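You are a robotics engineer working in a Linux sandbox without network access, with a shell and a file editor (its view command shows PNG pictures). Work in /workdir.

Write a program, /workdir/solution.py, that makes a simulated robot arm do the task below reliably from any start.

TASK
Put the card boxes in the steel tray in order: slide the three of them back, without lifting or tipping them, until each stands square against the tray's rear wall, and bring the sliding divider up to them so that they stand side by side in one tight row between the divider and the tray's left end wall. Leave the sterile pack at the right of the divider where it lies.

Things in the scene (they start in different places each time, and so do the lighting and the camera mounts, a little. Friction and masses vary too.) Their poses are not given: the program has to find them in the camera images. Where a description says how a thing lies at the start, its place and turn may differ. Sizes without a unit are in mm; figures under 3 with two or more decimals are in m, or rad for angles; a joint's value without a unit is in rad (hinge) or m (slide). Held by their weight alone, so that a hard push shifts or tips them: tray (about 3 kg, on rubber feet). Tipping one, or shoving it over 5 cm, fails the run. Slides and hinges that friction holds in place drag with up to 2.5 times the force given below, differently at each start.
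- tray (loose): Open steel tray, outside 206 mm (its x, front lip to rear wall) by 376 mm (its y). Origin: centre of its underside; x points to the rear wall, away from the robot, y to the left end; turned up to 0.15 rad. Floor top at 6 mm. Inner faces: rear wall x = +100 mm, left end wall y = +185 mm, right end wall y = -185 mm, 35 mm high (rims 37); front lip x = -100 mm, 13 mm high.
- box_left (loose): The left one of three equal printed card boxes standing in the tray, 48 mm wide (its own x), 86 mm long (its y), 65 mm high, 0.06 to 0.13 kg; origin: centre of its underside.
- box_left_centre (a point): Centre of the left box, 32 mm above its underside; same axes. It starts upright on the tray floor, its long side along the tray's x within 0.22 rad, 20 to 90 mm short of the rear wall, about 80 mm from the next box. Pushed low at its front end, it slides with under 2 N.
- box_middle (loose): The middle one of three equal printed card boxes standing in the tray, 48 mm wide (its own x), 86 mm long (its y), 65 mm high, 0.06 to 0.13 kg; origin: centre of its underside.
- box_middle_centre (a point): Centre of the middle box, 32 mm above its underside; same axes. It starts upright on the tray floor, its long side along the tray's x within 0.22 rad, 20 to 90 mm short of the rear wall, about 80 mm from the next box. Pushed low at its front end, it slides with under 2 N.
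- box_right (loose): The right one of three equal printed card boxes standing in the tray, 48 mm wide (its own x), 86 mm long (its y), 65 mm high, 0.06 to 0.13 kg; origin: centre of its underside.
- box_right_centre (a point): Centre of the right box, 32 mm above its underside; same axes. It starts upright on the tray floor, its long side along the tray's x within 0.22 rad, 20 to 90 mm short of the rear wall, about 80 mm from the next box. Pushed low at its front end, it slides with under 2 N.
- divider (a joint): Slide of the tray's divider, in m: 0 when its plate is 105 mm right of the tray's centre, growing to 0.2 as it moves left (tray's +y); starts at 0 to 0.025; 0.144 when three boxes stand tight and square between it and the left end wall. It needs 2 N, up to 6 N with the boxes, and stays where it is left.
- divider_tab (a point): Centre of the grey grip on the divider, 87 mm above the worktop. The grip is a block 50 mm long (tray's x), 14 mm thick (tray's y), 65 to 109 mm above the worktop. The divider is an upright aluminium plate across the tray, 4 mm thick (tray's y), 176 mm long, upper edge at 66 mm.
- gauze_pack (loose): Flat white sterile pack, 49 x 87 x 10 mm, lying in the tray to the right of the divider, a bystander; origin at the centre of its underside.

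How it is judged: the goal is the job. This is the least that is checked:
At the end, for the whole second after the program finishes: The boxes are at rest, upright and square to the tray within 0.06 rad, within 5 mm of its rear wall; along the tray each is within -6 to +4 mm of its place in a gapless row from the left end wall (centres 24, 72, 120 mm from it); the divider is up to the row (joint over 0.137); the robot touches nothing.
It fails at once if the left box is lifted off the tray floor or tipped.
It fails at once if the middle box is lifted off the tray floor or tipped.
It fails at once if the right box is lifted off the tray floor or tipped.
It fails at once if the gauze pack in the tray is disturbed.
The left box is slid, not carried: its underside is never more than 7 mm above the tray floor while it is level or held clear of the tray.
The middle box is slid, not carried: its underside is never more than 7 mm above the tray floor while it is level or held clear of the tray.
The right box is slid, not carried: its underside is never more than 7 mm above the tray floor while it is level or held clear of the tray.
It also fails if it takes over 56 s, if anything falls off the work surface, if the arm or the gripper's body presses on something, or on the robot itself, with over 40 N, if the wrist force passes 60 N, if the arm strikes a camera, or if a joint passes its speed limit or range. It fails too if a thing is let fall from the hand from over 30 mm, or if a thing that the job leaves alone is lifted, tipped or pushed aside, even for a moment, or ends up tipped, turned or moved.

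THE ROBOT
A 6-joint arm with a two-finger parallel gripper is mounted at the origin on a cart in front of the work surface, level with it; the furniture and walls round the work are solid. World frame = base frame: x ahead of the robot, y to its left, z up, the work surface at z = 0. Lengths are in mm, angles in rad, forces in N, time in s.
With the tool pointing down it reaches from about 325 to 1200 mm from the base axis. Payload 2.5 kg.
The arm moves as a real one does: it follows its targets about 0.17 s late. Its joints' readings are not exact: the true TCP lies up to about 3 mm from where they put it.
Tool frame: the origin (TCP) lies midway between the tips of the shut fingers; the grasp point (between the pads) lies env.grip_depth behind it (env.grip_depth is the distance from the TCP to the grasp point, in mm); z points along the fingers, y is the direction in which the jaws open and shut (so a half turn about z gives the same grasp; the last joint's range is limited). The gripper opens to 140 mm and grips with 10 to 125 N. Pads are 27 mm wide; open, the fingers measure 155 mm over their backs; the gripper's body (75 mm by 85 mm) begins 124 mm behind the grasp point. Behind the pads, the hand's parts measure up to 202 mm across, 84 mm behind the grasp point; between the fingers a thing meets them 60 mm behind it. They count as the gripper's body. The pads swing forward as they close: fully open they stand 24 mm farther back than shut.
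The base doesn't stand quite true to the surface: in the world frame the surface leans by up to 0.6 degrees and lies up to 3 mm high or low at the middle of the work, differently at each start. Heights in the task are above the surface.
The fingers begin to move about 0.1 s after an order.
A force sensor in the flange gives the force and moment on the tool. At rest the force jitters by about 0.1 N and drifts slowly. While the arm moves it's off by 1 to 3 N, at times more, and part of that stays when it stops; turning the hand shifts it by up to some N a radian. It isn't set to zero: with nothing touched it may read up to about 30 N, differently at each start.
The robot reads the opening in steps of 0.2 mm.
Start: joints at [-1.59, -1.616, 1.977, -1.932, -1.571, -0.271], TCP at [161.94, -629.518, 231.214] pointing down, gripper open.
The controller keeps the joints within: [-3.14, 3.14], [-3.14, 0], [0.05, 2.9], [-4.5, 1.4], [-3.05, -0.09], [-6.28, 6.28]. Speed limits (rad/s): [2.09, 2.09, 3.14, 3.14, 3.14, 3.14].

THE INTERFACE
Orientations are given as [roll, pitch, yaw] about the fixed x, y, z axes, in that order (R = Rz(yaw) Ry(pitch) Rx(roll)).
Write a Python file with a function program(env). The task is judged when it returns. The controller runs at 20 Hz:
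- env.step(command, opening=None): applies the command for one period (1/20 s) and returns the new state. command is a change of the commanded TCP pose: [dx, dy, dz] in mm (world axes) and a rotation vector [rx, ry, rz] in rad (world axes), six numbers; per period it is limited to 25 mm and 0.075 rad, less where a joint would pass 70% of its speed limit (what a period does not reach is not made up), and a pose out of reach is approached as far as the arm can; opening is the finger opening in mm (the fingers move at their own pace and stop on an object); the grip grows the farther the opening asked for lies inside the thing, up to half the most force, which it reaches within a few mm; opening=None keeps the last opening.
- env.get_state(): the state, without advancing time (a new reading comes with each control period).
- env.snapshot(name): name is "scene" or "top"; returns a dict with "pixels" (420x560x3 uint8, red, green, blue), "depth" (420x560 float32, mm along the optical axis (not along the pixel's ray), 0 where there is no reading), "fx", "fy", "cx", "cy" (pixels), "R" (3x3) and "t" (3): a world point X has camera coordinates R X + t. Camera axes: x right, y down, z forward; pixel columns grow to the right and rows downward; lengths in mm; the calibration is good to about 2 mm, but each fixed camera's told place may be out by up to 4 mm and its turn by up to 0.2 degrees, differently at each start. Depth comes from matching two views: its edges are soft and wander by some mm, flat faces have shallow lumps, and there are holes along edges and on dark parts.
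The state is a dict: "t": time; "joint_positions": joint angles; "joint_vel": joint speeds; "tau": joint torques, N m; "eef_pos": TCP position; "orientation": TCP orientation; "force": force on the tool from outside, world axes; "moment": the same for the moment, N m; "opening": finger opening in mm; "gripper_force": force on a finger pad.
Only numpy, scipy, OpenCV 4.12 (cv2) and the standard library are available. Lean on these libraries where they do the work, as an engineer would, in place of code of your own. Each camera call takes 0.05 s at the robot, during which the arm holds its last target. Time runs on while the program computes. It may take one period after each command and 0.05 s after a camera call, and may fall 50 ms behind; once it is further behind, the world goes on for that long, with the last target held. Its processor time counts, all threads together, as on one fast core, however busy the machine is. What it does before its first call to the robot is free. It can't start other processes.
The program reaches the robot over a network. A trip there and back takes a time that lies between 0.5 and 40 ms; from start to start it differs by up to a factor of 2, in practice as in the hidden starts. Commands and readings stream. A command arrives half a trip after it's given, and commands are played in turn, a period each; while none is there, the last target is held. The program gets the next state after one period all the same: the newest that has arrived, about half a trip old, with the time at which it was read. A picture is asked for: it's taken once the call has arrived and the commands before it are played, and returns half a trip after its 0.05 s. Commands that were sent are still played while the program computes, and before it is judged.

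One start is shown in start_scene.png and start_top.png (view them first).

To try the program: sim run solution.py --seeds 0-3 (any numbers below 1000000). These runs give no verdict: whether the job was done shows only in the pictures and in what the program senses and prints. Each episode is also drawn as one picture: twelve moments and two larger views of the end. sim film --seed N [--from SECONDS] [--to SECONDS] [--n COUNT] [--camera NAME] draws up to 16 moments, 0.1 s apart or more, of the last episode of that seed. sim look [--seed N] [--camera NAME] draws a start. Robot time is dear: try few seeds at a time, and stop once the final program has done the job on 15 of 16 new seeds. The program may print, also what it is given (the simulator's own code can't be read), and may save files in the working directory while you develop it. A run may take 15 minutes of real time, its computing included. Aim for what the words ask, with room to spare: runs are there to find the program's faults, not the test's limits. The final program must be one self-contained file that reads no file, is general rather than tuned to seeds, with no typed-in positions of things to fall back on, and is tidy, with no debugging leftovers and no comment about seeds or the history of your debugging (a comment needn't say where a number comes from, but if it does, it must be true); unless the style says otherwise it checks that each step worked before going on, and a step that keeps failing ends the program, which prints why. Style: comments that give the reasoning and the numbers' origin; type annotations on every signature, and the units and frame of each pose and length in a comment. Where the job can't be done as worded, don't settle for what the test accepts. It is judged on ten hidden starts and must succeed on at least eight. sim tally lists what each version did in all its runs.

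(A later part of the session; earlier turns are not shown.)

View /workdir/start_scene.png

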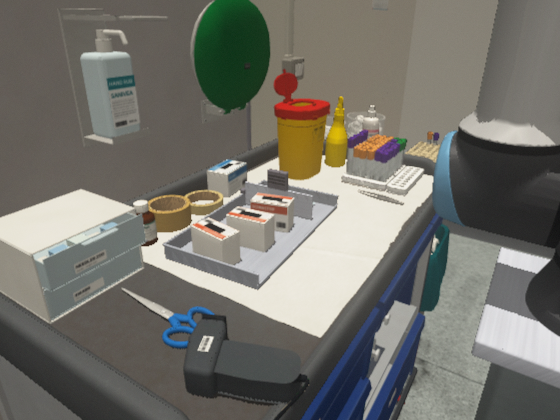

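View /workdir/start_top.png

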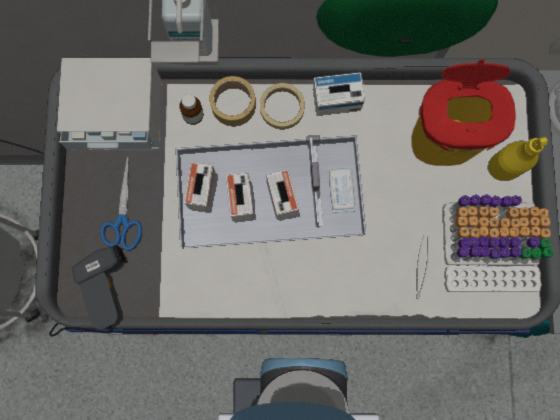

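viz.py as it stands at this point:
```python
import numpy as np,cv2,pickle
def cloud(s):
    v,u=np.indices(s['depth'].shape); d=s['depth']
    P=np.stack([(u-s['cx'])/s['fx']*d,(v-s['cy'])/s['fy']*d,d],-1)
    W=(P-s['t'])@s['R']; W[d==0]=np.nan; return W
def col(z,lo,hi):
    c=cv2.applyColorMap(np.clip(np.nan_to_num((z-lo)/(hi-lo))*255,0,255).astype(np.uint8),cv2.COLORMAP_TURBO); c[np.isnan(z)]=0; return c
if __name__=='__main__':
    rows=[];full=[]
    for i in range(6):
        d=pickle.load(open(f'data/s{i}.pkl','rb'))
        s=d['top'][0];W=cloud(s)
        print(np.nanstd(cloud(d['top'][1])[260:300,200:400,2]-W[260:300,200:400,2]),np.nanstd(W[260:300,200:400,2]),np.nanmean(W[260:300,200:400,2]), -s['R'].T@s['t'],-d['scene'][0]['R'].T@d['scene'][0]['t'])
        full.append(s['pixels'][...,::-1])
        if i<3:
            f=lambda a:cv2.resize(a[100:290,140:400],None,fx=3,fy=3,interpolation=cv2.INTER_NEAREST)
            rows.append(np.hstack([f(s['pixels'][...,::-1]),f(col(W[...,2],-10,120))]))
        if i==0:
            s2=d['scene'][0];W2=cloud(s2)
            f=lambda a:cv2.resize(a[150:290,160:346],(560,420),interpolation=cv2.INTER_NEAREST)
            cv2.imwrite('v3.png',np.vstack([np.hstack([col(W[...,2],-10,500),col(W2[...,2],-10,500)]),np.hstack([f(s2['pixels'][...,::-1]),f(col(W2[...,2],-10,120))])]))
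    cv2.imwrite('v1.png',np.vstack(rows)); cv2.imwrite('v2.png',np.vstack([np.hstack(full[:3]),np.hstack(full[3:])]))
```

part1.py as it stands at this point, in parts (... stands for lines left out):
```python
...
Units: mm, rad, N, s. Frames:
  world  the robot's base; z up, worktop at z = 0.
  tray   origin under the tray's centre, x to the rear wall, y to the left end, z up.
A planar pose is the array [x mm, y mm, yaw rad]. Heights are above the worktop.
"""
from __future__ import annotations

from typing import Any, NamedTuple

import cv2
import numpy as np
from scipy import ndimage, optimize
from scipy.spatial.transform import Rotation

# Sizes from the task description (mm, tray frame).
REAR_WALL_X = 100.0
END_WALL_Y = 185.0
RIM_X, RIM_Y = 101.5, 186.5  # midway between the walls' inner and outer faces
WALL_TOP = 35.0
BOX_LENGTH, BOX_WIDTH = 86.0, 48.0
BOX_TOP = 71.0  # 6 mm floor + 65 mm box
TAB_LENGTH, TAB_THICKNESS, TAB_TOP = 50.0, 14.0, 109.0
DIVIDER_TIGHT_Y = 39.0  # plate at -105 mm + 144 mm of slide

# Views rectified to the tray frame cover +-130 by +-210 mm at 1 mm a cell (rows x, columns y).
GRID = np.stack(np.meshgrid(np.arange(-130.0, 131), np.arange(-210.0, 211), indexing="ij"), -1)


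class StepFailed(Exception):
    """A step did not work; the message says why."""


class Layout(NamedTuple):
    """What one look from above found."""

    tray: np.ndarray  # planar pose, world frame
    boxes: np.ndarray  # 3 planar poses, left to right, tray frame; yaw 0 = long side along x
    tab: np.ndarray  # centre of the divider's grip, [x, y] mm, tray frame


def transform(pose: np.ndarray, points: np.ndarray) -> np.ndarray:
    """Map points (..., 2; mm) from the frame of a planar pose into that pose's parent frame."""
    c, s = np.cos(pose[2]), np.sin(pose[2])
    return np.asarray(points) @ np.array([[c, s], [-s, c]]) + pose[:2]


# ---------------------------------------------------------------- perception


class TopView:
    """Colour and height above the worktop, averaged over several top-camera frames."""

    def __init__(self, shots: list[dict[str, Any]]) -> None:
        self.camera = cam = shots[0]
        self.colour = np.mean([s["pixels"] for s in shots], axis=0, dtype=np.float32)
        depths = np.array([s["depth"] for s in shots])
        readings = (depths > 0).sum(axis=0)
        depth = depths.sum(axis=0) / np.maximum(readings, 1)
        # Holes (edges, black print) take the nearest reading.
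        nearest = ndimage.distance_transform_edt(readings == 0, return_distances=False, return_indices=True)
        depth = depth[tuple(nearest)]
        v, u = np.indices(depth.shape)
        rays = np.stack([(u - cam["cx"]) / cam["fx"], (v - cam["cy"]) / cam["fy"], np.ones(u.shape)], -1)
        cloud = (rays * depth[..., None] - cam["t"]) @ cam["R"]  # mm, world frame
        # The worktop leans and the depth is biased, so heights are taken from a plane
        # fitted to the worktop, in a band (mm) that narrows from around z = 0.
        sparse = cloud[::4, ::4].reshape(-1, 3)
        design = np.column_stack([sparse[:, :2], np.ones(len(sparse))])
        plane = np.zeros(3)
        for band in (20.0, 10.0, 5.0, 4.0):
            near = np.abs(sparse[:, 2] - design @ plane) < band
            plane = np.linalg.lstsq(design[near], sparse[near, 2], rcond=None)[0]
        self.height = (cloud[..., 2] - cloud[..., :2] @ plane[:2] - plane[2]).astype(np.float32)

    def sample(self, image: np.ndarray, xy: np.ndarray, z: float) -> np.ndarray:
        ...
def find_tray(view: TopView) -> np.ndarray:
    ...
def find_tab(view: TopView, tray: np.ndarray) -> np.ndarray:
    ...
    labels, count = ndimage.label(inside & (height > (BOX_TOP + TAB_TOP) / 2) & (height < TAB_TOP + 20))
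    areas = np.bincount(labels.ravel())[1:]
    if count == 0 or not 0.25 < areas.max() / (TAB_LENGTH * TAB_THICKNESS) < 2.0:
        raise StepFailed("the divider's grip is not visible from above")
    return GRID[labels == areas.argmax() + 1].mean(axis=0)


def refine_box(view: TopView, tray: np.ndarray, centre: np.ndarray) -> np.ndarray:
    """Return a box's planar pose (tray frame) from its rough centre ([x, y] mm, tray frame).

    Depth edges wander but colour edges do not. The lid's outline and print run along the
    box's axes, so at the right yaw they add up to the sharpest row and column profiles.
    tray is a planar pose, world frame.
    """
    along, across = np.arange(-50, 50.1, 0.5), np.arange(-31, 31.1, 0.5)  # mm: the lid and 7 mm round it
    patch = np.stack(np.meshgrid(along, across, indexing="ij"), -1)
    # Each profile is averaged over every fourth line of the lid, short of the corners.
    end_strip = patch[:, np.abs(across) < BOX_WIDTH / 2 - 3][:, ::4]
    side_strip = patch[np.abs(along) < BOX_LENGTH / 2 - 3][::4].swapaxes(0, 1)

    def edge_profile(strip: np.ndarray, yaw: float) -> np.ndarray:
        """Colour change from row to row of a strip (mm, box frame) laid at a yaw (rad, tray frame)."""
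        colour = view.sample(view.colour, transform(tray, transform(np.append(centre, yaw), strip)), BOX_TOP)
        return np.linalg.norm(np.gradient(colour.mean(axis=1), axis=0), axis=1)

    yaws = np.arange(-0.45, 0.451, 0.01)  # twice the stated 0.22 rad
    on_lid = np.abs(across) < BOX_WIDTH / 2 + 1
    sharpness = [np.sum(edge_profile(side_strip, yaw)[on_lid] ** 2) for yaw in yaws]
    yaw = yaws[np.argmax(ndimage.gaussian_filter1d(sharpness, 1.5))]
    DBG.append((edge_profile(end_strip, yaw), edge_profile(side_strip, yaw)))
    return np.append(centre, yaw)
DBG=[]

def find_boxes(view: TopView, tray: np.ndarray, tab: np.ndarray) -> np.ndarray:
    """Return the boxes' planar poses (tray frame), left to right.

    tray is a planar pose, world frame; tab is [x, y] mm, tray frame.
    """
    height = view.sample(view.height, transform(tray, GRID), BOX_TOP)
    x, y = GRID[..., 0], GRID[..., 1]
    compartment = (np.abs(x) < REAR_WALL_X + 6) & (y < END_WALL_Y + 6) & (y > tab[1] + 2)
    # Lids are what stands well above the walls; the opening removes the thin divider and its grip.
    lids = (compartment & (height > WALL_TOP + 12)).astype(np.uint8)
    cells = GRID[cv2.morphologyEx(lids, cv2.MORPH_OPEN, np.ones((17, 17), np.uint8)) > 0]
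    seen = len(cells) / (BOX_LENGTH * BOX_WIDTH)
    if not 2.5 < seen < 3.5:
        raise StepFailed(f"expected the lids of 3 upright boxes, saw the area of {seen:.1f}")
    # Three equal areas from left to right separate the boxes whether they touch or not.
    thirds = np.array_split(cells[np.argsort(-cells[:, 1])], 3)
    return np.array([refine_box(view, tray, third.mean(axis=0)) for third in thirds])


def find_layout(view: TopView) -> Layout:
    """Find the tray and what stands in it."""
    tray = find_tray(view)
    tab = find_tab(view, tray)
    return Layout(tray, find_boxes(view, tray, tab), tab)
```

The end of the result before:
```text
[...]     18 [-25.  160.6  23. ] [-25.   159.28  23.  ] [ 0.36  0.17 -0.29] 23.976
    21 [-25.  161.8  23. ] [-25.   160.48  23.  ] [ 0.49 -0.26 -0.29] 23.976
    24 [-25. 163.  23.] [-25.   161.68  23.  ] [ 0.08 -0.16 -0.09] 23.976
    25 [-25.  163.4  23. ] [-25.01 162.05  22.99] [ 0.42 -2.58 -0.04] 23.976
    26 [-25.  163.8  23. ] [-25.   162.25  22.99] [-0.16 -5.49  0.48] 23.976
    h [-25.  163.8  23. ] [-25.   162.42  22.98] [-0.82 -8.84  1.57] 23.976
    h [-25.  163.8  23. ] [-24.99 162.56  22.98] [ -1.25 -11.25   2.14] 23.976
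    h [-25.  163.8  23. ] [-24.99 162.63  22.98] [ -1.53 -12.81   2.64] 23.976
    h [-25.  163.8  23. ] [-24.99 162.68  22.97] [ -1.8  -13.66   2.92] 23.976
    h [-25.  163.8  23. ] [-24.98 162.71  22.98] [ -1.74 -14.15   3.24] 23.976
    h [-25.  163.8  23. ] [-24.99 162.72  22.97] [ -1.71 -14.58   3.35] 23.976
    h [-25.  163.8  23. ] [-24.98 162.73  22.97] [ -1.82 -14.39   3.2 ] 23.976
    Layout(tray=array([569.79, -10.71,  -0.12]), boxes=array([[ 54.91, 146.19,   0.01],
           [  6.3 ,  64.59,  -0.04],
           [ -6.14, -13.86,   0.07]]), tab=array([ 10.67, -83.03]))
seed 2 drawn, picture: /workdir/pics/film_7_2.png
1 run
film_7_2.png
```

```bash
cd /workdir; cat > t3.py <<'E'
import pickle
from part1 import *
from viz import *
tray,log,sh=pickle.load(open('data/exp.pkl','rb'))
f=lambda a:cv2.resize(a[20:290,170:340],None,fx=3,fy=3,interpolation=cv2.INTER_CUBIC)
cv2.imwrite('v1.png',np.vstack([np.hstack([f(sh[k][0]['pixels'][...,::-1]) for k in('hi','lo','wall')]),np.hstack([f(col(cloud(sh[k][0])[...,1],0,250)) for k in('hi','lo','wall')])]))
Rm=Rotation.from_euler('z',tray[2]).as_matrix()
np.set_printoptions(precision=1,suppress=True)
for c,s in log[60:145:3]: print(round(s['t'],2),(s['eef_pos']-[*tray[:2],0])@Rm,(s['force']-log[70][1]['force'])@Rm)
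E
python3 t3.py
```

View /workdir/v1.png

View /workdir/pics/film_7_2.png

```text
3.5 [-81.7  99.8 208.4] [ 0.1  0.9 -0.1]
3.65 [-75.5 129.5 203.8] [ 0.2  0.5 -0.6]
3.8 [-72.1 146.5 201.1] [0.1 1.5 0.4]
3.95 [-70.9 152.2 200.2] [0.  0.6 0. ]
4.28 [-70.6 153.5 199.4] [0.3 0.2 0.6]
4.42 [-70.3 153.6 192.2] [-0.6  0.4  0.9]
4.58 [-70.2 153.6 174.2] [-0.   1.1  1. ]
4.72 [-70.  153.6 146.9] [0.4 0.5 0.6]
4.88 [-70.  153.6 114.3] [0.6 0.2 0.3]
5.03 [-70.1 153.6  81.2] [-0.1  0.2 -0.9]
5.17 [-70.4 153.6  52.8] [-0.1  0.2 -1. ]
5.33 [-70.6 153.6  33.4] [ 0.2  0.6 -0.9]
5.47 [-70.8 153.5  25.1] [ 0.   0.3 -0.5]
5.8 [-70.6 153.6  23. ] [-0.1  0.3  0.3]
5.95 [-70.1 153.5  23. ] [-0.5  0.6  0.1]
6.1 [-68.3 153.2  23. ] [-0.4  0.8 -0.2]
6.25 [-65.1 152.8  23. ] [-0.1  0.2 -0.3]
6.4 [-60.6 152.1  23. ] [-0.7  0.3 -0.3]
6.55 [-55.1 151.3  23. ] [-1.1  0.4  0.3]
6.7 [-48.8 150.4  23. ] [-0.9  0.5 -0.1]
6.85 [-42.  149.4  23. ] [-0.8  0.4  0.5]
7.0 [-35.2 148.4  23. ] [-0.9  0.3  0.3]
7.15 [-28.8 147.5  23. ] [-0.8  0.6  0.7]
7.3 [-23.1 146.6  23. ] [-1.   0.5  0.4]
7.45 [-18.3 145.9  23. ] [-1.   0.5  0. ]
7.6 [-14.9 145.4  23. ] [-1.1  0.5  0.5]
7.75 [-12.9 145.2  23. ] [-1.2  0.5 -0.2]
7.9 [-12.2 145.1  23. ] [-1.7  0.5  0.1]
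8.05 [-11.9 145.   23. ] [-1.4  0.5  0.5]
```

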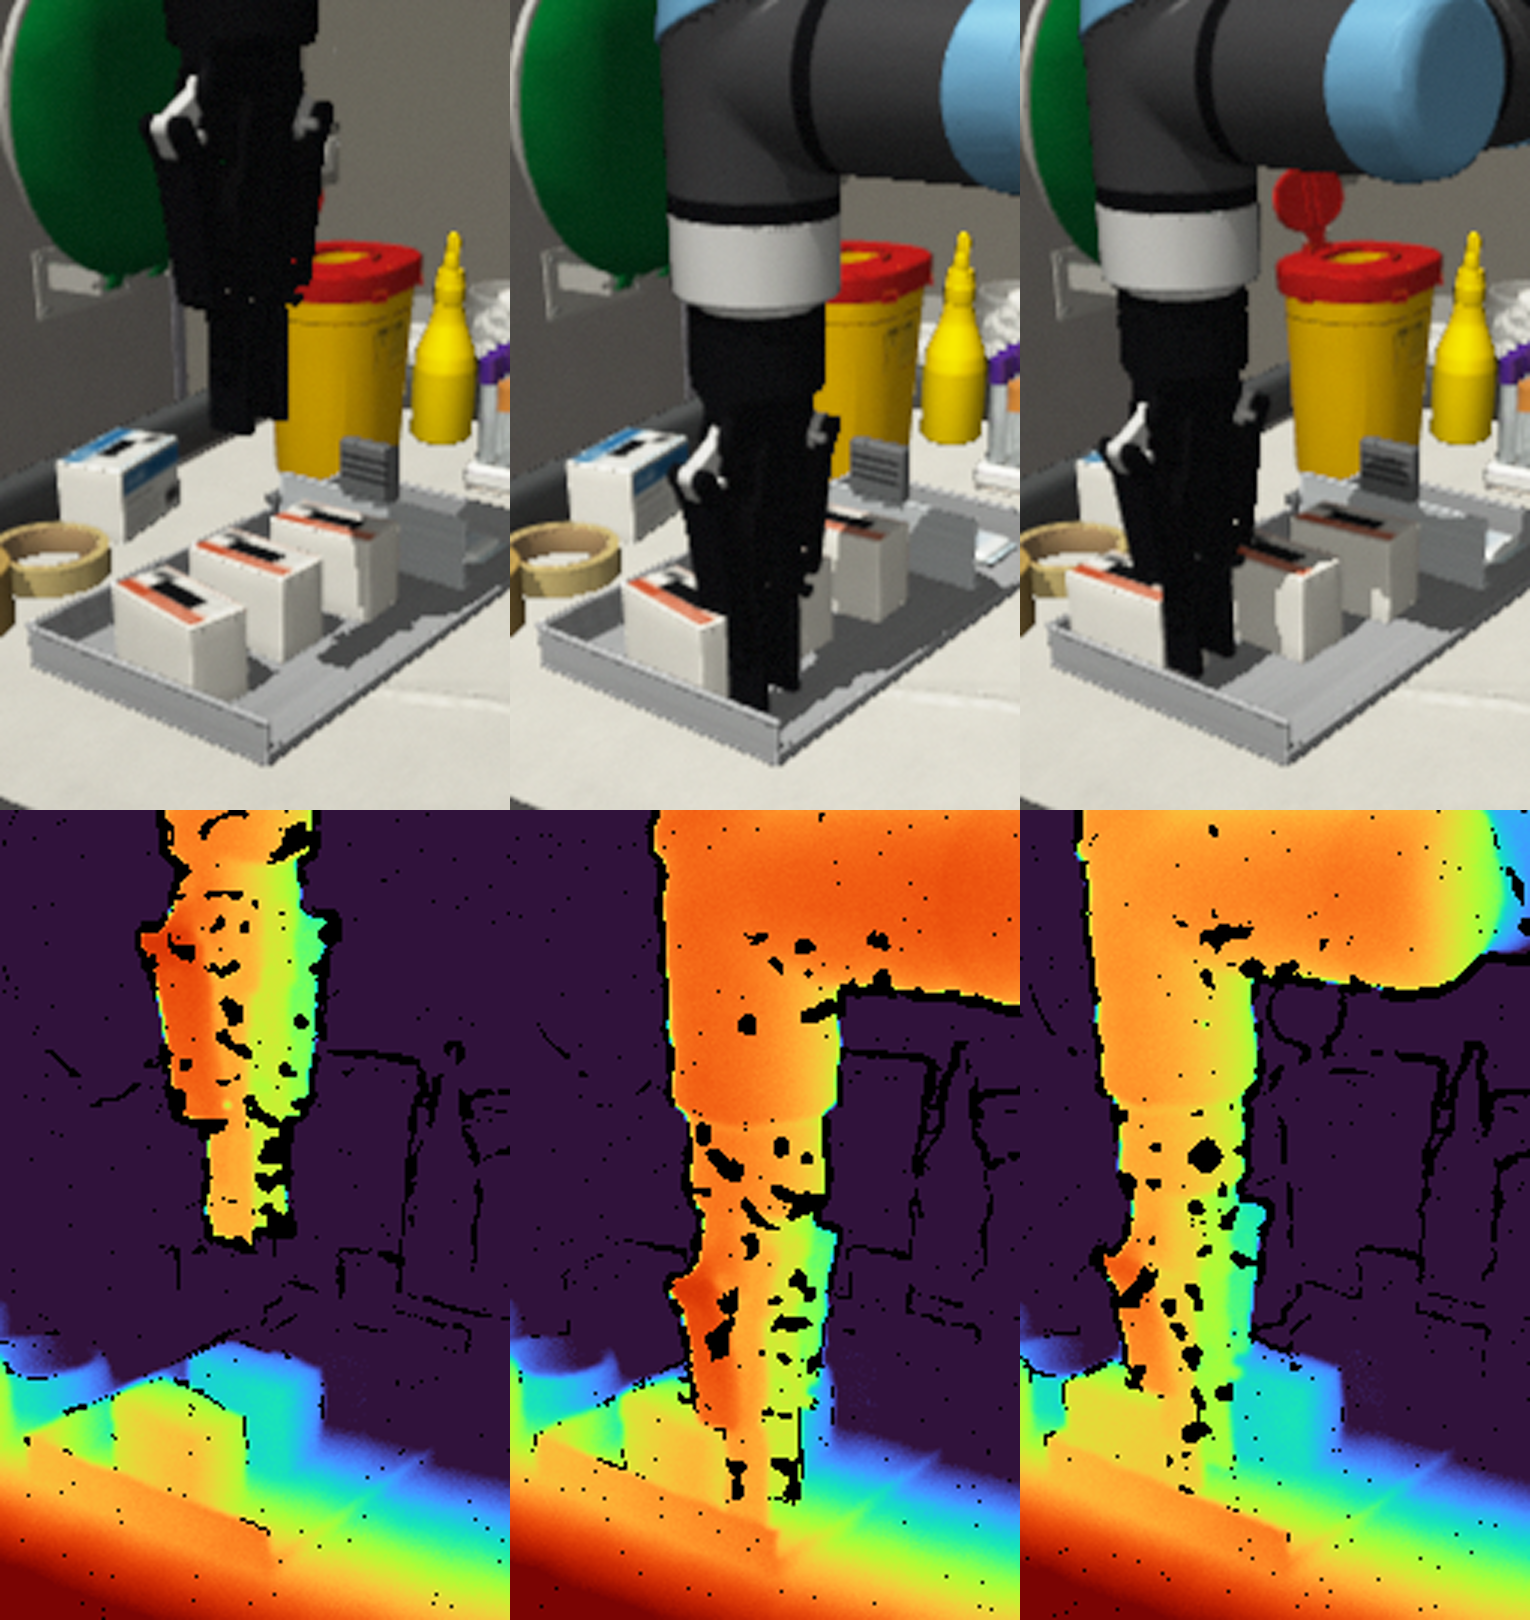

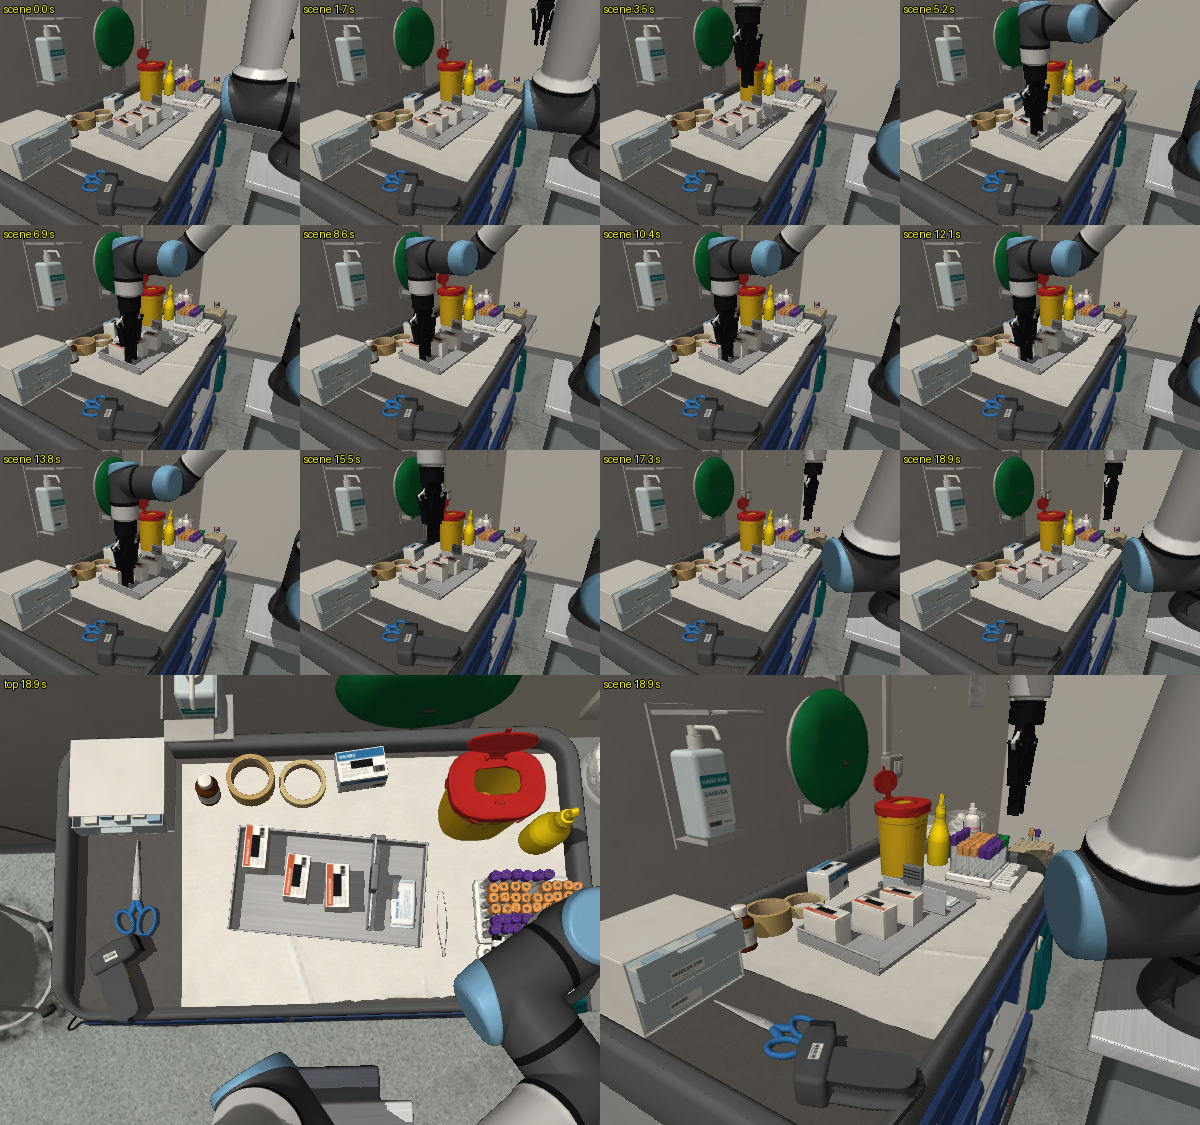

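```bash
cd /workdir; cat > t4.py <<'E'
import pickle
from part1 import *
from viz import *
tray,log,sh=pickle.load(open('data/exp.pkl','rb'))
Rm=Rotation.from_euler('z',tray[2]).as_matrix()
np.set_printoptions(precision=1,suppress=True)
ims=[]
for k,h in(('hi',[-70.7,153.4,200]),('lo',[-70.7,153.6,23]),('wall',[-2.2,145.1,22.5])):
  for s in sh[k]:
    P=(cloud(s).reshape(-1,3)-[*tray[:2],0])@Rm;P=P[~np.isnan(P[:,0])];Q=P-h
    w=P[(abs(P[:,0])<85)&(abs(P[:,1]-188)<13)&(abs(P[:,2]-18)<7)]
    f=Q[(abs(Q[:,0])<10)&(abs(Q[:,1]-19.5)<14)&(abs(Q[:,2]-35)<15)]
    print(k,len(w),np.percentile(w[:,1]-188,[25,50,75]),len(f),np.percentile(f[:,1]-19.5,[25,50,75]))
  Q=Q[(abs(Q[:,0])<60)&(abs(Q[:,1])<90)&(Q[:,2]>-10)&(Q[:,2]<200)]
  for ax in(1,0):
    im=np.full((660,540,3),255,np.uint8)
    for g in range(-90,200,10): im[:,np.clip((g+90)*3,0,539)]=200 if g%50 else 120;im[np.clip(620-g*3,0,659)]=200 if g%50 else 120
    for q in Q: cv2.circle(im,(int((q[ax]+90)*3),int(620-q[2]*3)),1,(0,0,200),-1)
    ims.append(im)
cv2.imwrite('v1.png',np.vstack([np.hstack(ims[::2]),np.hstack(ims[1::2])]))
E
python3 t4.py
```

View /workdir/v1.png

```text
hi 440 [-0.3  0.6  1.4] 155 [2.9 4.3 7.4]
hi 444 [0.1 1.1 2. ] 124 [3.4 4.9 7.7]
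hi 426 [0.2 1.2 2.1] 149 [4.3 5.8 8.9]
lo 434 [0.3 1.2 2.1] 94 [3.9 5.5 7.3]
lo 428 [-0.   0.9  1.8] 134 [4.5 5.8 8.1]
lo 427 [-0.3  0.8  1.6] 99 [3.4 5.1 8.4]
wall 439 [-0.2  1.   1.8] 107 [5.  7.6 9.6]
wall 447 [-0.2  0.8  1.7] 88 [ 4.5  7.6 10.2]
wall 438 [-0.4  0.6  1.3] 115 [4.  6.  9.7]
```

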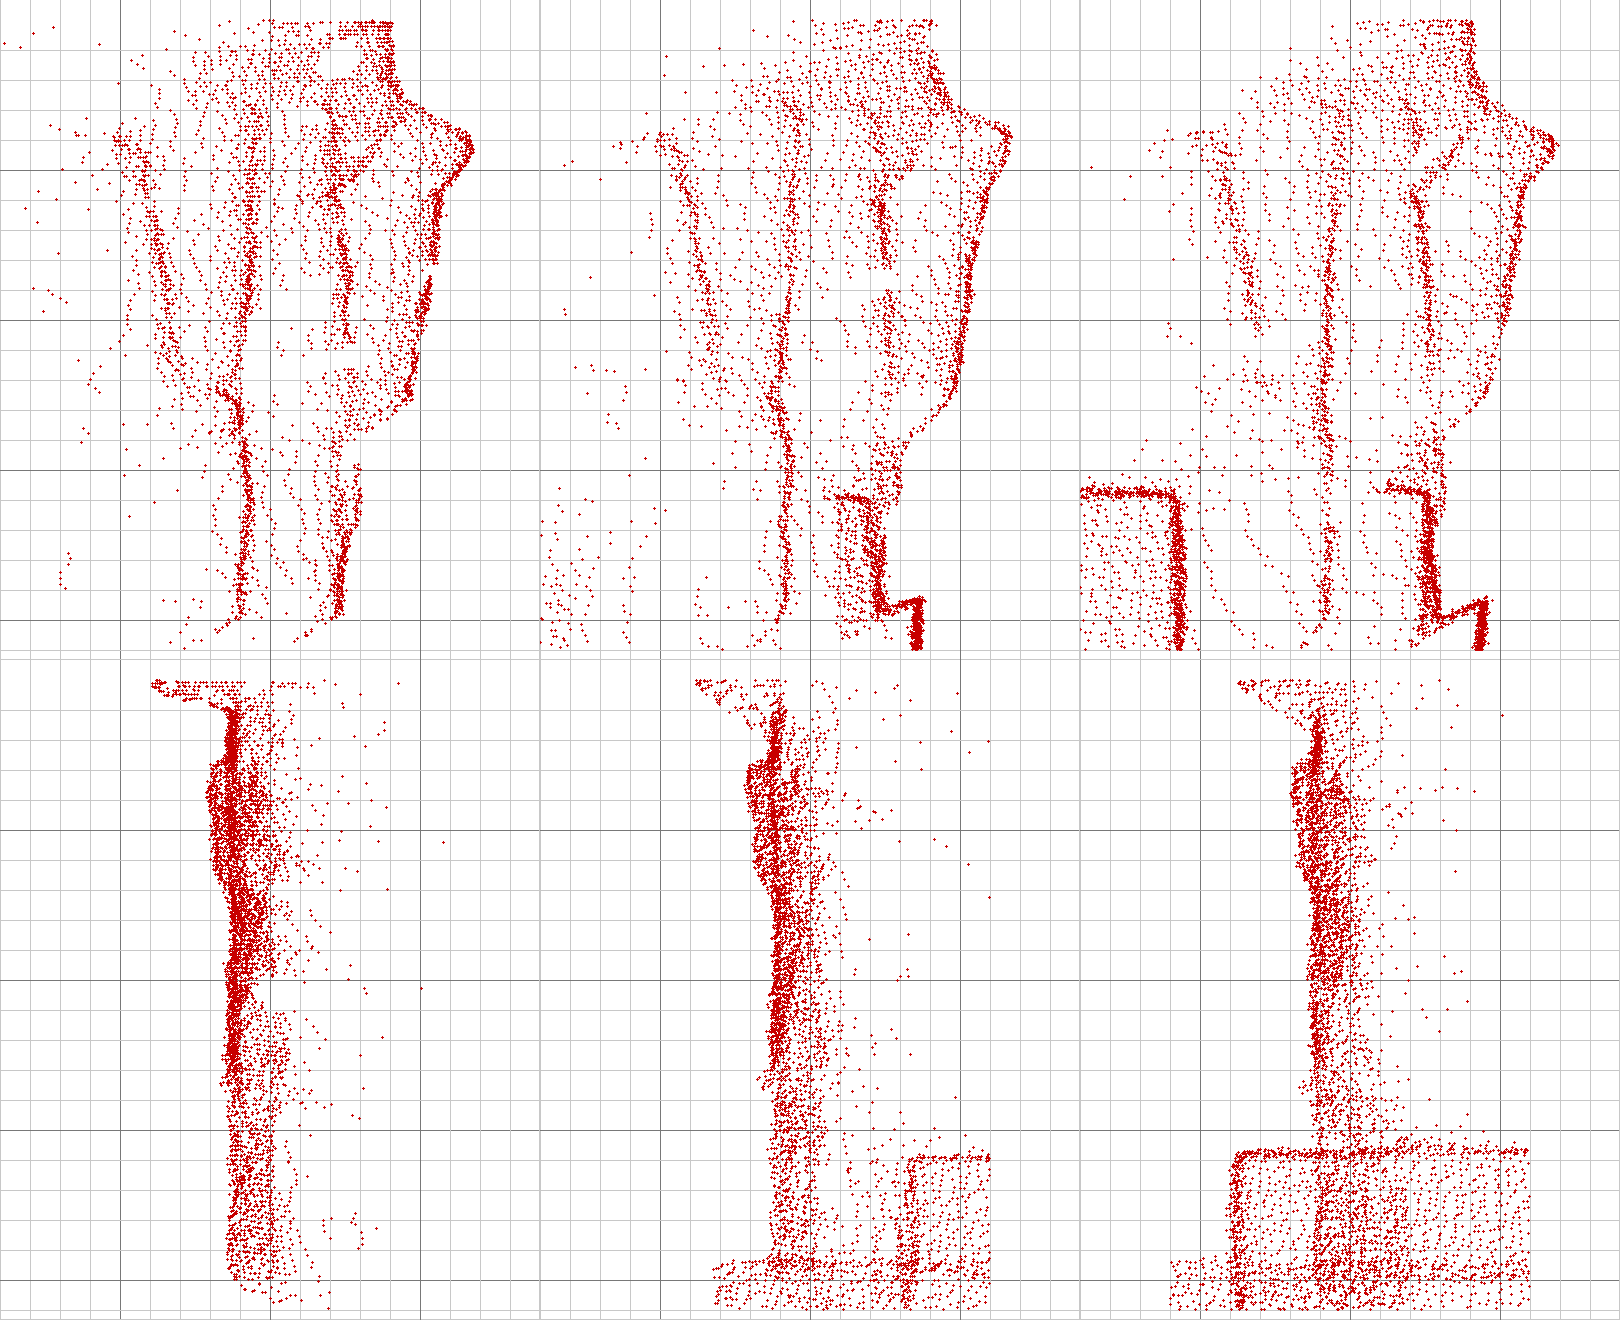

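```bash
cd /workdir; python3 - <<'E'
s=open('part1.py').read()
a=s.index('def refine_box'); b=s.index('def find_boxes')
s=s[:a]+'''def refine_box(view: TopView, tray: np.ndarray, centre: np.ndarray) -> np.ndarray:
    """Return a box's planar pose (tray frame) from its rough centre ([x, y] mm, tray frame).

    Depth edges wander by some mm, so the lid's print is used. tray is a planar pose, world frame.
    """
    cell = 0.5  # mm
    along, across = np.arange(-40, 40.1, cell), np.arange(-25, 25.1, cell)
    patch = np.stack(np.meshgrid(along, across, indexing="ij"), -1)  # the lid; mm, box frame

    def lid(pose: np.ndarray, points: np.ndarray) -> np.ndarray:
        """Colours at points (mm, box frame) of the lid of a box at a planar pose (tray frame)."""
        return view.sample(view.colour, transform(tray, transform(pose, points)), BOX_TOP)

    # The print's long edges follow the box, so averaging along the right yaw blurs them least.
    yaws = np.arange(-0.5, 0.501, 0.005)
    profiles = np.array([lid(np.append(centre, yaw), patch[::4]).mean(axis=0) for yaw in yaws])
    sharpness = np.sum(np.diff(profiles, axis=1) ** 2, axis=(1, 2))
    pose = np.append(centre, yaws[np.argmax(ndimage.gaussian_filter1d(sharpness, 3))])

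    # The darkest label-sized window near the rough centre is the black label in the lid's middle.
    brightness = ndimage.uniform_filter(lid(pose, patch).max(axis=-1), [int(side / cell) | 1 for side in LABEL_SIZE])
    near = (np.abs(patch) < 10).all(axis=-1)
    return np.append(transform(pose, patch[near][brightness[near].argmin()]), pose[2])


'''+s[b:]
a=s.index('def find_layout')
s=s[:a]+'''def look(env: Any) -> Layout:
    """Find the tray and what stands in it; the arm must be out of the top camera's way."""
    reason = ""
    for _ in range(ATTEMPTS):
        # Depth noise (3 mm measured on the worktop) is new in each frame, so six are averaged.
        view = TopView([env.snapshot("top") for _ in range(6)])
        try:
            tray = find_tray(view)
            tab = find_tab(view, tray)
            return Layout(tray, find_boxes(view, tray, tab), tab)
        except StepFailed as error:
            reason = str(error)
    raise StepFailed(reason)


def measure_side_error(env: Any, tray: np.ndarray) -> float:
    """Return how far left (mm, tray's y) the fingers are of where the top camera and joints put them.

    The scene camera sees the left end wall and the hovering fingers side on in one picture,
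    so its own error cancels between the two. tray is a planar pose, world frame.
    """
    points = np.empty((0, 3))  # mm, tray frame
    for _ in range(ATTEMPTS):
        for shot in [env.snapshot("scene") for _ in range(3)]:
            points = np.vstack([points, to_local(tray, point_cloud(shot, shot["depth"])[shot["depth"] > 0])])
        state = env.get_state()
        tcp, half_open = to_local(tray, state["eef_pos"]), state["opening"] / 2
        # Each face is sought 15 mm to either side of its nominal place, and away from its edges.
        wall = face_offsets(points - [0, END_WALL_OUTER_Y, 20], (85, 15, 8))
        left_finger_back = face_offsets(points - tcp - [0, half_open + FINGER_THICKNESS, 12], (10, 15, 8))
        right_pad = face_offsets(points - tcp - [0, -half_open, 30], (12, 15, 25))
        fingers = np.concatenate([left_finger_back, right_pad])
        if min(len(wall), len(fingers)) >= 100:
            return float(np.median(fingers) - np.median(wall))
    raise StepFailed("the scene camera does not show the fingers and the tray's left end wall")


def face_offsets(points: np.ndarray, half_size: tuple[float, float, float]) -> np.ndarray:
    """Return the y of those points (n, 3; mm from a face's centre, tray axes) within half_size (mm)."""
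    return points[(np.abs(points) < half_size).all(axis=1), 1]


# ---------------------------------------------------------------- motion


class Arm:
    """Moves the hand in the tray frame: fingers down, jaws opening along the tray's y."""

    def __init__(self, env: Any, tray: np.ndarray) -> None:
        """tray is a planar pose, world frame."""
        self.env = env
        self.state = env.get_state()
        self.target = np.array(self.state["eef_pos"], float)  # commanded TCP; mm, world frame
        self.attitude = Rotation.from_euler("xyz", self.state["orientation"])  # commanded; world frame
        self.opening = PUSH_OPENING  # mm
        self.tray = tray
        self.side_error = 0.0  # mm, tray's y; see measure_side_error

    def frame(self) -> np.ndarray:
        """The tray's planar pose in the world frame as the arm's joints measure it."""
        return np.append(transform(self.tray, np.array([0.0, -self.side_error])), self.tray[2])

    def position(self) -> np.ndarray:
        """The measured TCP (mm, tray frame)."""
        return to_local(self.frame(), self.state["eef_pos"])

    def force(self) -> np.ndarray:
        """The force on the tool (N, tray axes), the sensor's offset included."""
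        return to_local(np.array([0.0, 0.0, self.tray[2]]), self.state["force"])

    def step(self, point: np.ndarray, turn: np.ndarray | None = None) -> None:
        """Command the TCP to a point (mm, tray frame) for one period; turn is a world rotation vector."""
        target = np.append(transform(self.frame(), point[:2]), point[2])
        command = np.append(target - self.target, np.zeros(3) if turn is None else turn)
        self.state = self.env.step(command, self.opening)
        self.target = target

    def settle(self) -> None:
        """Hold still for 0.3 s, in which the arm makes up its 0.17 s lag."""
        for _ in range(6):
            self.state = self.env.step(np.zeros(6), self.opening)

    def move(self, goal: np.ndarray, speed: float = TRAVEL_SPEED, max_lift: float = np.inf) -> None:
        """Ease along a line to goal (mm, tray frame), turning the hand square to the tray.

        speed is the peak speed (mm/s); an upward force over max_lift (N) fails the move.
        """
        start = to_local(self.frame(), self.target)
        attitude = Rotation.from_euler("xyz", [np.pi, 0.0, self.tray[2]])
        turn = (attitude * self.attitude.inv()).as_rotvec()
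        self.attitude = attitude
        # A half-cosine profile peaks at pi/2 times its mean speed; 0.4 s keeps short moves gentle.
        duration = np.pi / 2 * max(np.linalg.norm(goal - start) / speed, np.linalg.norm(turn) / TURN_SPEED)
        shares = (1 - np.cos(np.linspace(0, np.pi, int(np.ceil(max(duration, 0.4) / PERIOD)) + 1))) / 2
        rest = self.force()
        for share, increment in zip(shares[1:], np.diff(shares)):
            self.step(start + share * (goal - start), increment * turn)
            if (self.force() - rest)[2] > max_lift:
                raise StepFailed(f"the fingers came down on something at {self.position().round()} mm in the tray")

    def rise(self) -> None:
        """Go straight up to hover height, if below it."""
        point = to_local(self.frame(), self.target)
        if point[2] < HOVER_Z - 1:
            self.move(np.append(point[:2], HOVER_Z))

    def lower_at(self, point: np.ndarray) -> None:
        """Come down from hover height to a point (mm, tray frame) and check the hand is there."""
        self.move(np.append(point[:2], HOVER_Z))
        self.move(point, DESCENT_SPEED, LANDING_FORCE)
        self.settle()
        if np.linalg.norm(self.position() - point) > 2 or abs(self.state["opening"] - self.opening) > 2:
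            raise StepFailed(f"the hand did not reach {point.round()} mm in the tray with its fingers set")

    def park(self) -> None:
        """Swing to the right of the tray, out of the top camera's view of it."""
        bearing = np.arctan2(self.tray[1], self.tray[0]) - PARK_SWING
        spot = np.array([PARK_RADIUS * np.cos(bearing), PARK_RADIUS * np.sin(bearing), PARK_Z])  # mm, world frame
        self.move(to_local(self.frame(), spot))

    def push_home(self, path: np.ndarray, axis: int, max_drag: float) -> None:
        """Push along a path (n, 3; mm, tray frame) until a hard stop is felt, then back off.

        The path advances along the tray axis given (0: x, 1: y) and ends where the stop is
        expected. Before the stop is near, a force over max_drag (N) means a jam; the push then
        ends early, and the next look finds what is left to do.
        """
        place, home = path[0, axis], path[-1, axis]  # mm along the axis
        rest = self.force()[axis]
        drags, speed, stopped = [0.0], 0.0, False
        while not stopped and place < home + STOP_WINDOW:
            # Speed up, then brake so as to enter the window round the stop at creeping speed.
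            run_left = max(home - STOP_WINDOW - place, 0.0)
            speed = min(speed + PUSH_ACCEL * PERIOD, PUSH_SPEED, np.sqrt(CREEP_SPEED**2 + 2 * PUSH_ACCEL * run_left))
            place += speed * PERIOD
            point = np.array([np.interp(place, path[:, axis], column) for column in path.T])
            point[axis] = place
            self.step(point)
            # The stop is a rise over the last second's drag, whatever the friction and sensor drift.
            drag = rest - self.force()[axis]
            stopped = drag > (max_drag if run_left > 0 else np.median(drags[-20:]) + STOP_FORCE)
            drags.append(drag)
        # The target runs ahead of the arm, so it is taken back at once, before more force builds up.
        point[axis] = self.position()[axis] - 1.0
        self.step(point)
        point[axis] -= BACK_OFF
        self.move(point)
        if not stopped:
            raise StepFailed(f"no stop was felt within {STOP_WINDOW:.0f} mm of {path[-1].round()} mm in the tray")


# ---------------------------------------------------------------- the job


def seat_box(arm: Arm, box: np.ndarray, tab_y: float) -> None:
    """Push a box (planar pose, tray frame) square against the rear wall; the grip is at tab_y (mm, tray frame).

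    The edges of the two parted fingers push the front end, and two contacts turn it square.
    """
    front_x, front_y = transform(box, np.array([-BOX_LENGTH / 2, 0.0]))
    # The pads (y, mm) go either side of the end's middle, unless the left finger would meet
    # the end wall or the right finger's linkage the divider's grip.
    left_limit = END_WALL_Y - FINGER_THICKNESS - SIDE_CLEARANCE
    right_limit = tab_y + TAB_THICKNESS / 2 + LINKAGE_REACH + SIDE_CLEARANCE
    right_pad = max(front_y - PUSH_OPENING / 2, right_limit)
    left_pad = np.clip(front_y + PUSH_OPENING / 2, right_pad + 2, left_limit)
    arm.opening = float(left_pad - right_pad)
    start_y = (left_pad + right_pad) / 2
    # Steering the front end into line with the centre squares the box before it reaches the
    # wall, where it could wedge between one finger and one corner.
    end_y = np.clip(start_y + box[1] - front_y, right_limit + arm.opening / 2, left_limit - arm.opening / 2)
    home_x = REAR_WALL_X - BOX_LENGTH - PAD_WIDTH / 2
    touch_x = min(front_x - PAD_WIDTH / 2 - BOX_WIDTH / 2 * abs(np.sin(box[2])), home_x - 2)
    steered_x = np.clip(touch_x + abs(end_y - start_y) / STEER_SLOPE, touch_x + 1, home_x - 1)
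    path = np.array(
        [
            [touch_x - STANDOFF, start_y, PUSH_Z],
            [touch_x, start_y, PUSH_Z],
            [steered_x, end_y, PUSH_Z],
            [home_x, end_y, PUSH_Z],
        ]
    )  # mm, tray frame
    arm.lower_at(path[0])
    arm.push_home(path, 0, BOX_MAX_DRAG)
    arm.rise()


def straddle_tab(arm: Arm, tab: np.ndarray, goal_y: float) -> np.ndarray:
    """Lower the fingers round the grip ([x, y]); return the TCP path that takes it to goal_y (all mm, tray frame).

    The grip is caged, not clamped, so that the hand cannot lift or twist the tray.
    """
    arm.opening = TAB_THICKNESS + 2 * TAB_PLAY
    path = np.array([[*tab, TAB_Z], [tab[0], goal_y + np.copysign(TAB_PLAY, goal_y - tab[1]), TAB_Z]])
    arm.lower_at(path[0])
    return path


def close_divider(arm: Arm, tab: np.ndarray) -> None:
    """Slide the divider (grip at [x, y] mm, tray frame) left until the row is tight.

    Its plate bears on the boxes' whole side, so they slide along upright and square.
    """
    start = straddle_tab(arm, tab)
    arm.push_home(np.array([start, [tab[0], DIVIDER_TIGHT_Y + TAB_PLAY, TAB_Z]]), 1, DIVIDER_MAX_DRAG)
    arm.rise()


def open_divider(arm: Arm, tab: np.ndarray, goal_y: float) -> None:
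    """Draw the divider's grip from [x, y] back to goal_y (mm, tray frame)."""
    straddle_tab(arm, tab)
    arm.move(np.array([tab[0], goal_y - TAB_PLAY, TAB_Z]), PUSH_SPEED)
    arm.move(np.array([tab[0], goal_y, TAB_Z]))
    arm.rise()


def wall_gaps(layout: Layout) -> np.ndarray:
    """Each box's distance from the rear wall (mm, tray's x)."""
    return REAR_WALL_X - BOX_LENGTH / 2 - layout.boxes[:, 0]


def unseated(layout: Layout) -> np.ndarray:
    """The planar poses (tray frame) of the boxes that are not square against the rear wall."""
    return layout.boxes[(wall_gaps(layout) > PLACE_TOLERANCE) | (np.abs(layout.boxes[:, 2]) > YAW_TOLERANCE)]


def row_is_tight(layout: Layout) -> bool:
    """Whether the boxes fill their places from the left end wall and the divider is up to them."""
    boxes_placed = np.all(np.abs(layout.boxes[:, 1] - ROW_Y) < PLACE_TOLERANCE)
    return bool(boxes_placed and layout.tab[1] > DIVIDER_TIGHT_Y - DIVIDER_TOLERANCE)


def describe(layout: Layout) -> str:
    """How far the layout is from the goal, boxes from left to right."""
    return (
        f"gaps to the rear wall {wall_gaps(layout).round(1)} mm, turns {layout.boxes[:, 2].round(3)} rad, "
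        f"short of their places {(ROW_Y - layout.boxes[:, 1]).round(1)} mm, "
        f"divider short by {DIVIDER_TIGHT_Y - layout.tab[1]:.1f} mm"
    )


def require_time(arm: Arm, layout: Layout) -> None:
    """Refuse to begin a push that might not end within the time limit."""
    if arm.state["t"] > LAST_PUSH_START:
        raise StepFailed(f"no time for another push; last seen: {describe(layout)}")


def seat_boxes(arm: Arm, layout: Layout) -> None:
    """Seat the boxes that need it, front-most first so that the fingers never come down beside a neighbour."""
    boxes, tab_y = unseated(layout), layout.tab[1]
    # A divider that is already up to a box leaves the hand no room in front of it.
    roomy_y = boxes[:, 1].min() - PUSH_OPENING / 2 - LINKAGE_REACH - SIDE_CLEARANCE - TAB_THICKNESS / 2
    if tab_y > roomy_y + PUSH_OPENING / 2:
        require_time(arm, layout)
        open_divider(arm, layout.tab, roomy_y)
        tab_y = roomy_y
    for box in boxes[np.argsort(boxes[:, 0])]:
        require_time(arm, layout)
        seat_box(arm, box, tab_y)


def tidy_tray(env: Any, arm: Arm, layout: Layout) -> Layout:
    """Seat the boxes, then close the row, looking after each stage; return the finished layout."""
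    first_tray = layout.tray
    # The way in leads over the parking spot, on the robot's side of the tall things on the worktop.
    arm.park()
    arm.move(np.array([-REAR_WALL_X / 2, layout.boxes[1, 1], HOVER_Z]))
    arm.settle()
    arm.side_error = measure_side_error(env, layout.tray)

    tries: Counter[str] = Counter()
    while len(unseated(layout)) or not row_is_tight(layout):
        stage = "seating the boxes" if len(unseated(layout)) else "closing the row"
        tries[stage] += 1
        if tries[stage] > ATTEMPTS:
            raise StepFailed(f"{stage} failed {ATTEMPTS} times: {describe(layout)}")
        if len(unseated(layout)):
            seat_boxes(arm, layout)
        else:
            require_time(arm, layout)
            close_divider(arm, layout.tab)
        arm.park()
        layout = look(env)
        if np.linalg.norm(layout.tray[:2] - first_tray[:2]) > TRAY_MAX_SHIFT:
            raise StepFailed(f"the tray slid on the worktop while {stage}")
        arm.tray = layout.tray
    return layout


def program(env: Any) -> None:
    """Do the job and print the outcome; after a failure the hand is lifted clear."""
    arm = None
    try:
        layout = look(env)
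        arm = Arm(env, layout.tray)
        print(f"Done: {describe(tidy_tray(env, arm, layout))}")
    except StepFailed as error:
        print(f"Stopped: {error}")
        if arm is not None:
            arm.rise()
'''
a=s.index('def straddle_tab'); b=s.index('def close_divider')
s=s[:a]+'''def straddle_tab(arm: Arm, tab: np.ndarray) -> None:
    """Lower the fingers on both sides of the divider's grip ([x, y] mm, tray frame).

    The grip is caged, not clamped, so that the hand cannot lift or twist the tray.
    """
    arm.opening = TAB_THICKNESS + 2 * TAB_PLAY
    arm.lower_at(np.append(tab, TAB_Z))


'''+s[b:]
s=s.replace('''    start = straddle_tab(arm, tab)
    arm.push_home(np.array([start, [''','''    straddle_tab(arm, tab)
    arm.push_home(np.array([[*tab, TAB_Z], [''')
s=s.replace('from typing import','from collections import Counter\nfrom typing import')
s=s.replace('END_WALL_Y = 185.0\n','END_WALL_Y, END_WALL_OUTER_Y = 185.0, 188.0\n')
s=s.replace('''144 mm of slide
''','''144 mm of slide
ROW_Y = END_WALL_Y - BOX_WIDTH * np.array([0.5, 1.5, 2.5])  # box centres in a gapless row
PAD_WIDTH = 27.0

# Sizes measured in the camera images (mm).
LABEL_SIZE = (43.0, 15.0)  # black label, centred on each lid
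FINGER_THICKNESS = 8.5  # just above the tip, where it is the stated 7.5
LINKAGE_REACH = 35.0  # outward from a pad's face, level with the grip's top during a box push

# Fingertip heights (mm). The worktop's offset and lean and the TCP's error add up to about 8 mm.
PUSH_Z = 24.0  # midway between the lip (13) and the wall's top (35), over which a box would tip
TAB_Z = 86.0  # 15 over the lids, 23 of overlap with the grip
HOVER_Z = 135.0  # 26 over the grip, the tray's highest part
PARK_Z = 220.0  # the tube rack on the way there measures about 130
PARK_RADIUS, PARK_SWING = 500.0, 0.75  # mm from the base axis; rad to the right of the tray's bearing

# Pushing geometry (mm, tray axes).
PUSH_OPENING = 24.0  # the fingertips then span 39 of a box's 48
STEER_SLOPE = 0.35  # under 19.5 / 43, so the line of push through the box's centre stays between the fingers
STOP_WINDOW = 12.0  # worst error of a place: camera 4 + 0.2 degrees at 1400 (5) + TCP 3
STANDOFF = STOP_WINDOW + 3  # the fingers come down this far in front of a box
SIDE_CLEARANCE = 5.0  # enough once the sideways error has been measured
TAB_PLAY = 10.0  # between each pad and the caged grip
BACK_OFF = 5.0  # so that rising fingers drag nothing up

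# Speeds (mm/s unless marked).
PERIOD = 0.05  # s
TRAVEL_SPEED, TURN_SPEED = 480.0, 1.3  # the controller allows 500 mm/s and 1.5 rad/s
DESCENT_SPEED = 200.0
PUSH_SPEED, PUSH_ACCEL = 40.0, 100.0  # mm/s, mm/s^2: slow enough that a box stops when the hand does
CREEP_SPEED = 8.0  # a stop measures about 13 N/mm, so this adds about 5 N a period

# Forces (N). The sensor errs by up to about 3 N in motion.
STOP_FORCE = 4.0  # rise that marks a hard stop
BOX_MAX_DRAG = 8.0  # a box slides with under 2
DIVIDER_MAX_DRAG = 18.0  # 6 with the boxes, times up to 2.5, plus the sensor's error
LANDING_FORCE = 10.0

# The program's own checks, tighter than the task's 5 mm, 0.06 rad, 7 mm and 50 mm.
PLACE_TOLERANCE, YAW_TOLERANCE, DIVIDER_TOLERANCE, TRAY_MAX_SHIFT = 3.5, 0.04, 5.0, 15.0
ATTEMPTS = 3
LAST_PUSH_START = 44.0  # s: the longest push and the look after it take under 12 of the 56
''')
s=s.replace('''

# ---------------------------------------------------------------- perception

''','''

def to_local(pose: np.ndarray, points: np.ndarray) -> np.ndarray:
    """Map points (..., 3; mm) from a planar pose's parent frame into its own; z is kept."""
    return (points - np.append(pose[:2], 0.0)) @ Rotation.from_euler("z", pose[2]).as_matrix()


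# ---------------------------------------------------------------- perception


def point_cloud(camera: dict[str, Any], depth: np.ndarray) -> np.ndarray:
    """Return each pixel's point (mm, world frame) for a depth image (mm along the optical axis)."""
    v, u = np.indices(depth.shape)
    rays = np.stack([(u - camera["cx"]) / camera["fx"], (v - camera["cy"]) / camera["fy"], np.ones(u.shape)], -1)
    return (rays * depth[..., None] - camera["t"]) @ camera["R"]

''')
a=s.index('        depth = depth[tuple(nearest)]'); b=s.index('        # The worktop leans')
s=s[:a]+'        cloud = point_cloud(self.camera, depth[tuple(nearest)])\n'+s[b:]
s=s.replace('self.camera = cam = shots[0]','self.camera = shots[0]')
open('solution.py','w').write(s)
E
cat > dbg_tail.py <<'E'

import pickle
np.set_printoptions(precision=3,suppress=True,linewidth=200)
_look,_mse,_push,_prog,_step=look,measure_side_error,Arm.push_home,program,Arm.step
REC=[];LOG=[]
def look(env):
    L=_look(env);print('look t=%.1f'%env.get_state()['t'],L.tray,L.tab,L.boxes.ravel());REC.append((tuple(L),env.snapshot('top'),env.snapshot('scene')));return L
def measure_side_error(env,tray):
    e=_mse(env,tray);print('side',round(e,2));return e
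def step(self,p,turn=None):
    _step(self,p,turn);LOG.append([self.state['t'],*self.position(),*self.force()])
def push(self,path,axis,md):
    n=len(LOG);f0=self.force();_push(self,path,axis,md);a=np.array(LOG[n:]);f=a[:,4:]-f0
    print(' push t=%.1f-%.1f open %.0f stop-home %.2f'%(a[0,0],a[-1,0],self.opening,a[:,1+axis].max()-path[-1,axis]),'peak',abs(f).max(0).round(1),'drag',abs(f[:-14]).max(0).round(1))
Arm.step=step;Arm.push_home=push
def program(env):
    _prog(env);pickle.dump((REC,LOG),open('data/r_%d_%d.pkl'%tuple(REC[0][0][0][:2]),'wb'))
E
cat solution.py dbg_tail.py > dbg.py; time sim run dbg.py --seeds 2-4
```

```text
seed 2: ran (33.53 s, 0.51 s of it while the program computed)
  peaks (forces smoothed over 0.04 s; joint_speed as a share of its limit): {'wrist_N': 14.13, 'joint_speed': 0.47}
  printed:
    look t=0.4 [570.16  -10.664  -0.115] [  9.119 -82.922] [  5.667 144.568  -0.205   7.948  62.313  -0.045  -4.245 -16.755   0.07 ]
    side 2.71
     push t=5.7-9.2 open 24 stop-home -4.49 peak [13.   0.6  9.4] drag [2.  0.6 1.2]
     push t=11.4-14.9 open 24 stop-home -2.87 peak [11.   0.8  8. ] drag [1.5 0.8 0.6]
     push t=16.9-20.1 open 24 stop-home -3.77 peak [10.   0.9  7.2] drag [1.8 0.9 1. ]
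    look t=22.6 [569.427 -10.613  -0.115] [ 10.222 -82.305] [ 60.235 145.44    0.005  58.981  62.36    0.005  58.265 -16.393   0.   ]
     push t=24.6-29.7 open 34 stop-home -1.70 peak [ 3.1 11.5  3. ] drag [3.1 4.7 2.8]
    look t=32.1 [570.23  -10.595  -0.117] [ 9.328 37.383] [ 59.57  162.111  -0.025  59.15  114.676  -0.025  59.437  67.111  -0.035]
    Done: gaps to the rear wall [-2.6 -2.1 -2.4] mm, turns [-0.025 -0.025 -0.035] rad, short of their places [-1.1 -1.7 -2.1] mm, divider short by 1.6 mm
seed 3: ran (46.25 s, 0.52 s of it while the program computed)
  peaks (forces smoothed over 0.04 s; joint_speed as a share of its limit): {'wrist_N': 13.1, 'joint_speed': 0.49}
  printed:
    look t=0.5 [484.338  48.729  -0.003] [  6.91  -90.055] [-24.028 142.679   0.06    6.522  63.362  -0.025  15.25  -11.807  -0.18 ]
    side -1.56
     push t=5.8-10.0 open 24 stop-home -1.82 peak [10.   0.9  6.2] drag [2.1 0.8 1. ]
     push t=12.1-15.5 open 24 stop-home -2.28 peak [9.4 0.8 5.9] drag [1.9 0.8 1.1]
     push t=17.5-20.8 open 24 stop-home -2.56 peak [13.   0.7  8.3] drag [1.7 0.7 1.1]
    look t=22.9 [484.649  48.662  -0.006] [  7.045 -89.38 ] [ 55.504 143.208   0.01   55.033  64.669   0.015  55.939 -11.098  -0.01 ]
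     push t=24.7-30.1 open 34 stop-home -1.45 peak [ 2.  11.8  4.2] drag [2.  6.1 4.2]
    look t=32.4 [484.886  49.293  -0.001] [ 8.009 36.163] [ 55.719 159.992  -0.045  55.366 112.648  -0.045  54.826  65.611  -0.055]
     push t=38.6-40.5 open 24 stop-home -4.00 peak [8.  0.8 5.6] drag [0.7 0.6 0.4]
     push t=42.6-44.5 open 24 stop-home -3.74 peak [8.  1.1 5.2] drag [0.7 0.5 0.8]
    Stopped: no time for another push; last seen: gaps to the rear wall [1.3 1.6 2.2] mm, turns [-0.045 -0.045 -0.055] rad, short of their places [ 1.   0.4 -0.6] mm, divider short by 2.8 mm
seed 4: ran (37.35 s, 0.54 s of it while the program computed)
  peaks (forces smoothed over 0.04 s; joint_speed as a share of its limit): {'wrist_N': 13.3, 'joint_speed': 0.48}
  printed:
    look t=0.4 [550.668  56.989   0.001] [  8.527 -95.848] [  8.981 142.269   0.075 -14.445  62.528  -0.16   -5.62  -17.62   -0.335]
    side 1.39
     push t=5.8-10.5 open 24 stop-home 3.30 peak [10.5  0.7  8.5] drag [1.2 0.6 0.7]
     push t=12.6-17.1 open 24 stop-home 2.93 peak [12.1  0.9 10.3] drag [1.5 0.9 0.7]
     push t=19.3-23.5 open 24 stop-home 3.82 peak [11.9  0.7  9.6] drag [1.5 0.7 0.8]
    look t=26.1 [550.057  56.976   0.   ] [  9.805 -96.667] [ 59.356 141.285  -0.01   59.101  63.006  -0.005  58.569 -15.284   0.   ]
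     push t=28.1-33.6 open 34 stop-home -1.35 peak [ 3.5 12.5  3.7] drag [3.5 5.3 3.6]
    look t=35.9 [550.897  56.546  -0.001] [11.695 39.702] [ 58.493 162.283  -0.02   58.167 115.184  -0.025  58.29   67.817  -0.03 ]
    Done: gaps to the rear wall [-1.5 -1.2 -1.3] mm, turns [-0.02  -0.025 -0.03 ] rad, short of their places [-1.3 -2.2 -2.8] mm, divider short by -0.7 mm
seed 2 drawn, picture: /workdir/pics/film_10_2.png
seed 3 drawn, picture: /workdir/pics/film_10_3.png
seed 4 drawn, picture: /workdir/pics/film_10_4.png
3 run

real	1m26.449s
user	0m0.036s
sys	0m0.004s
```

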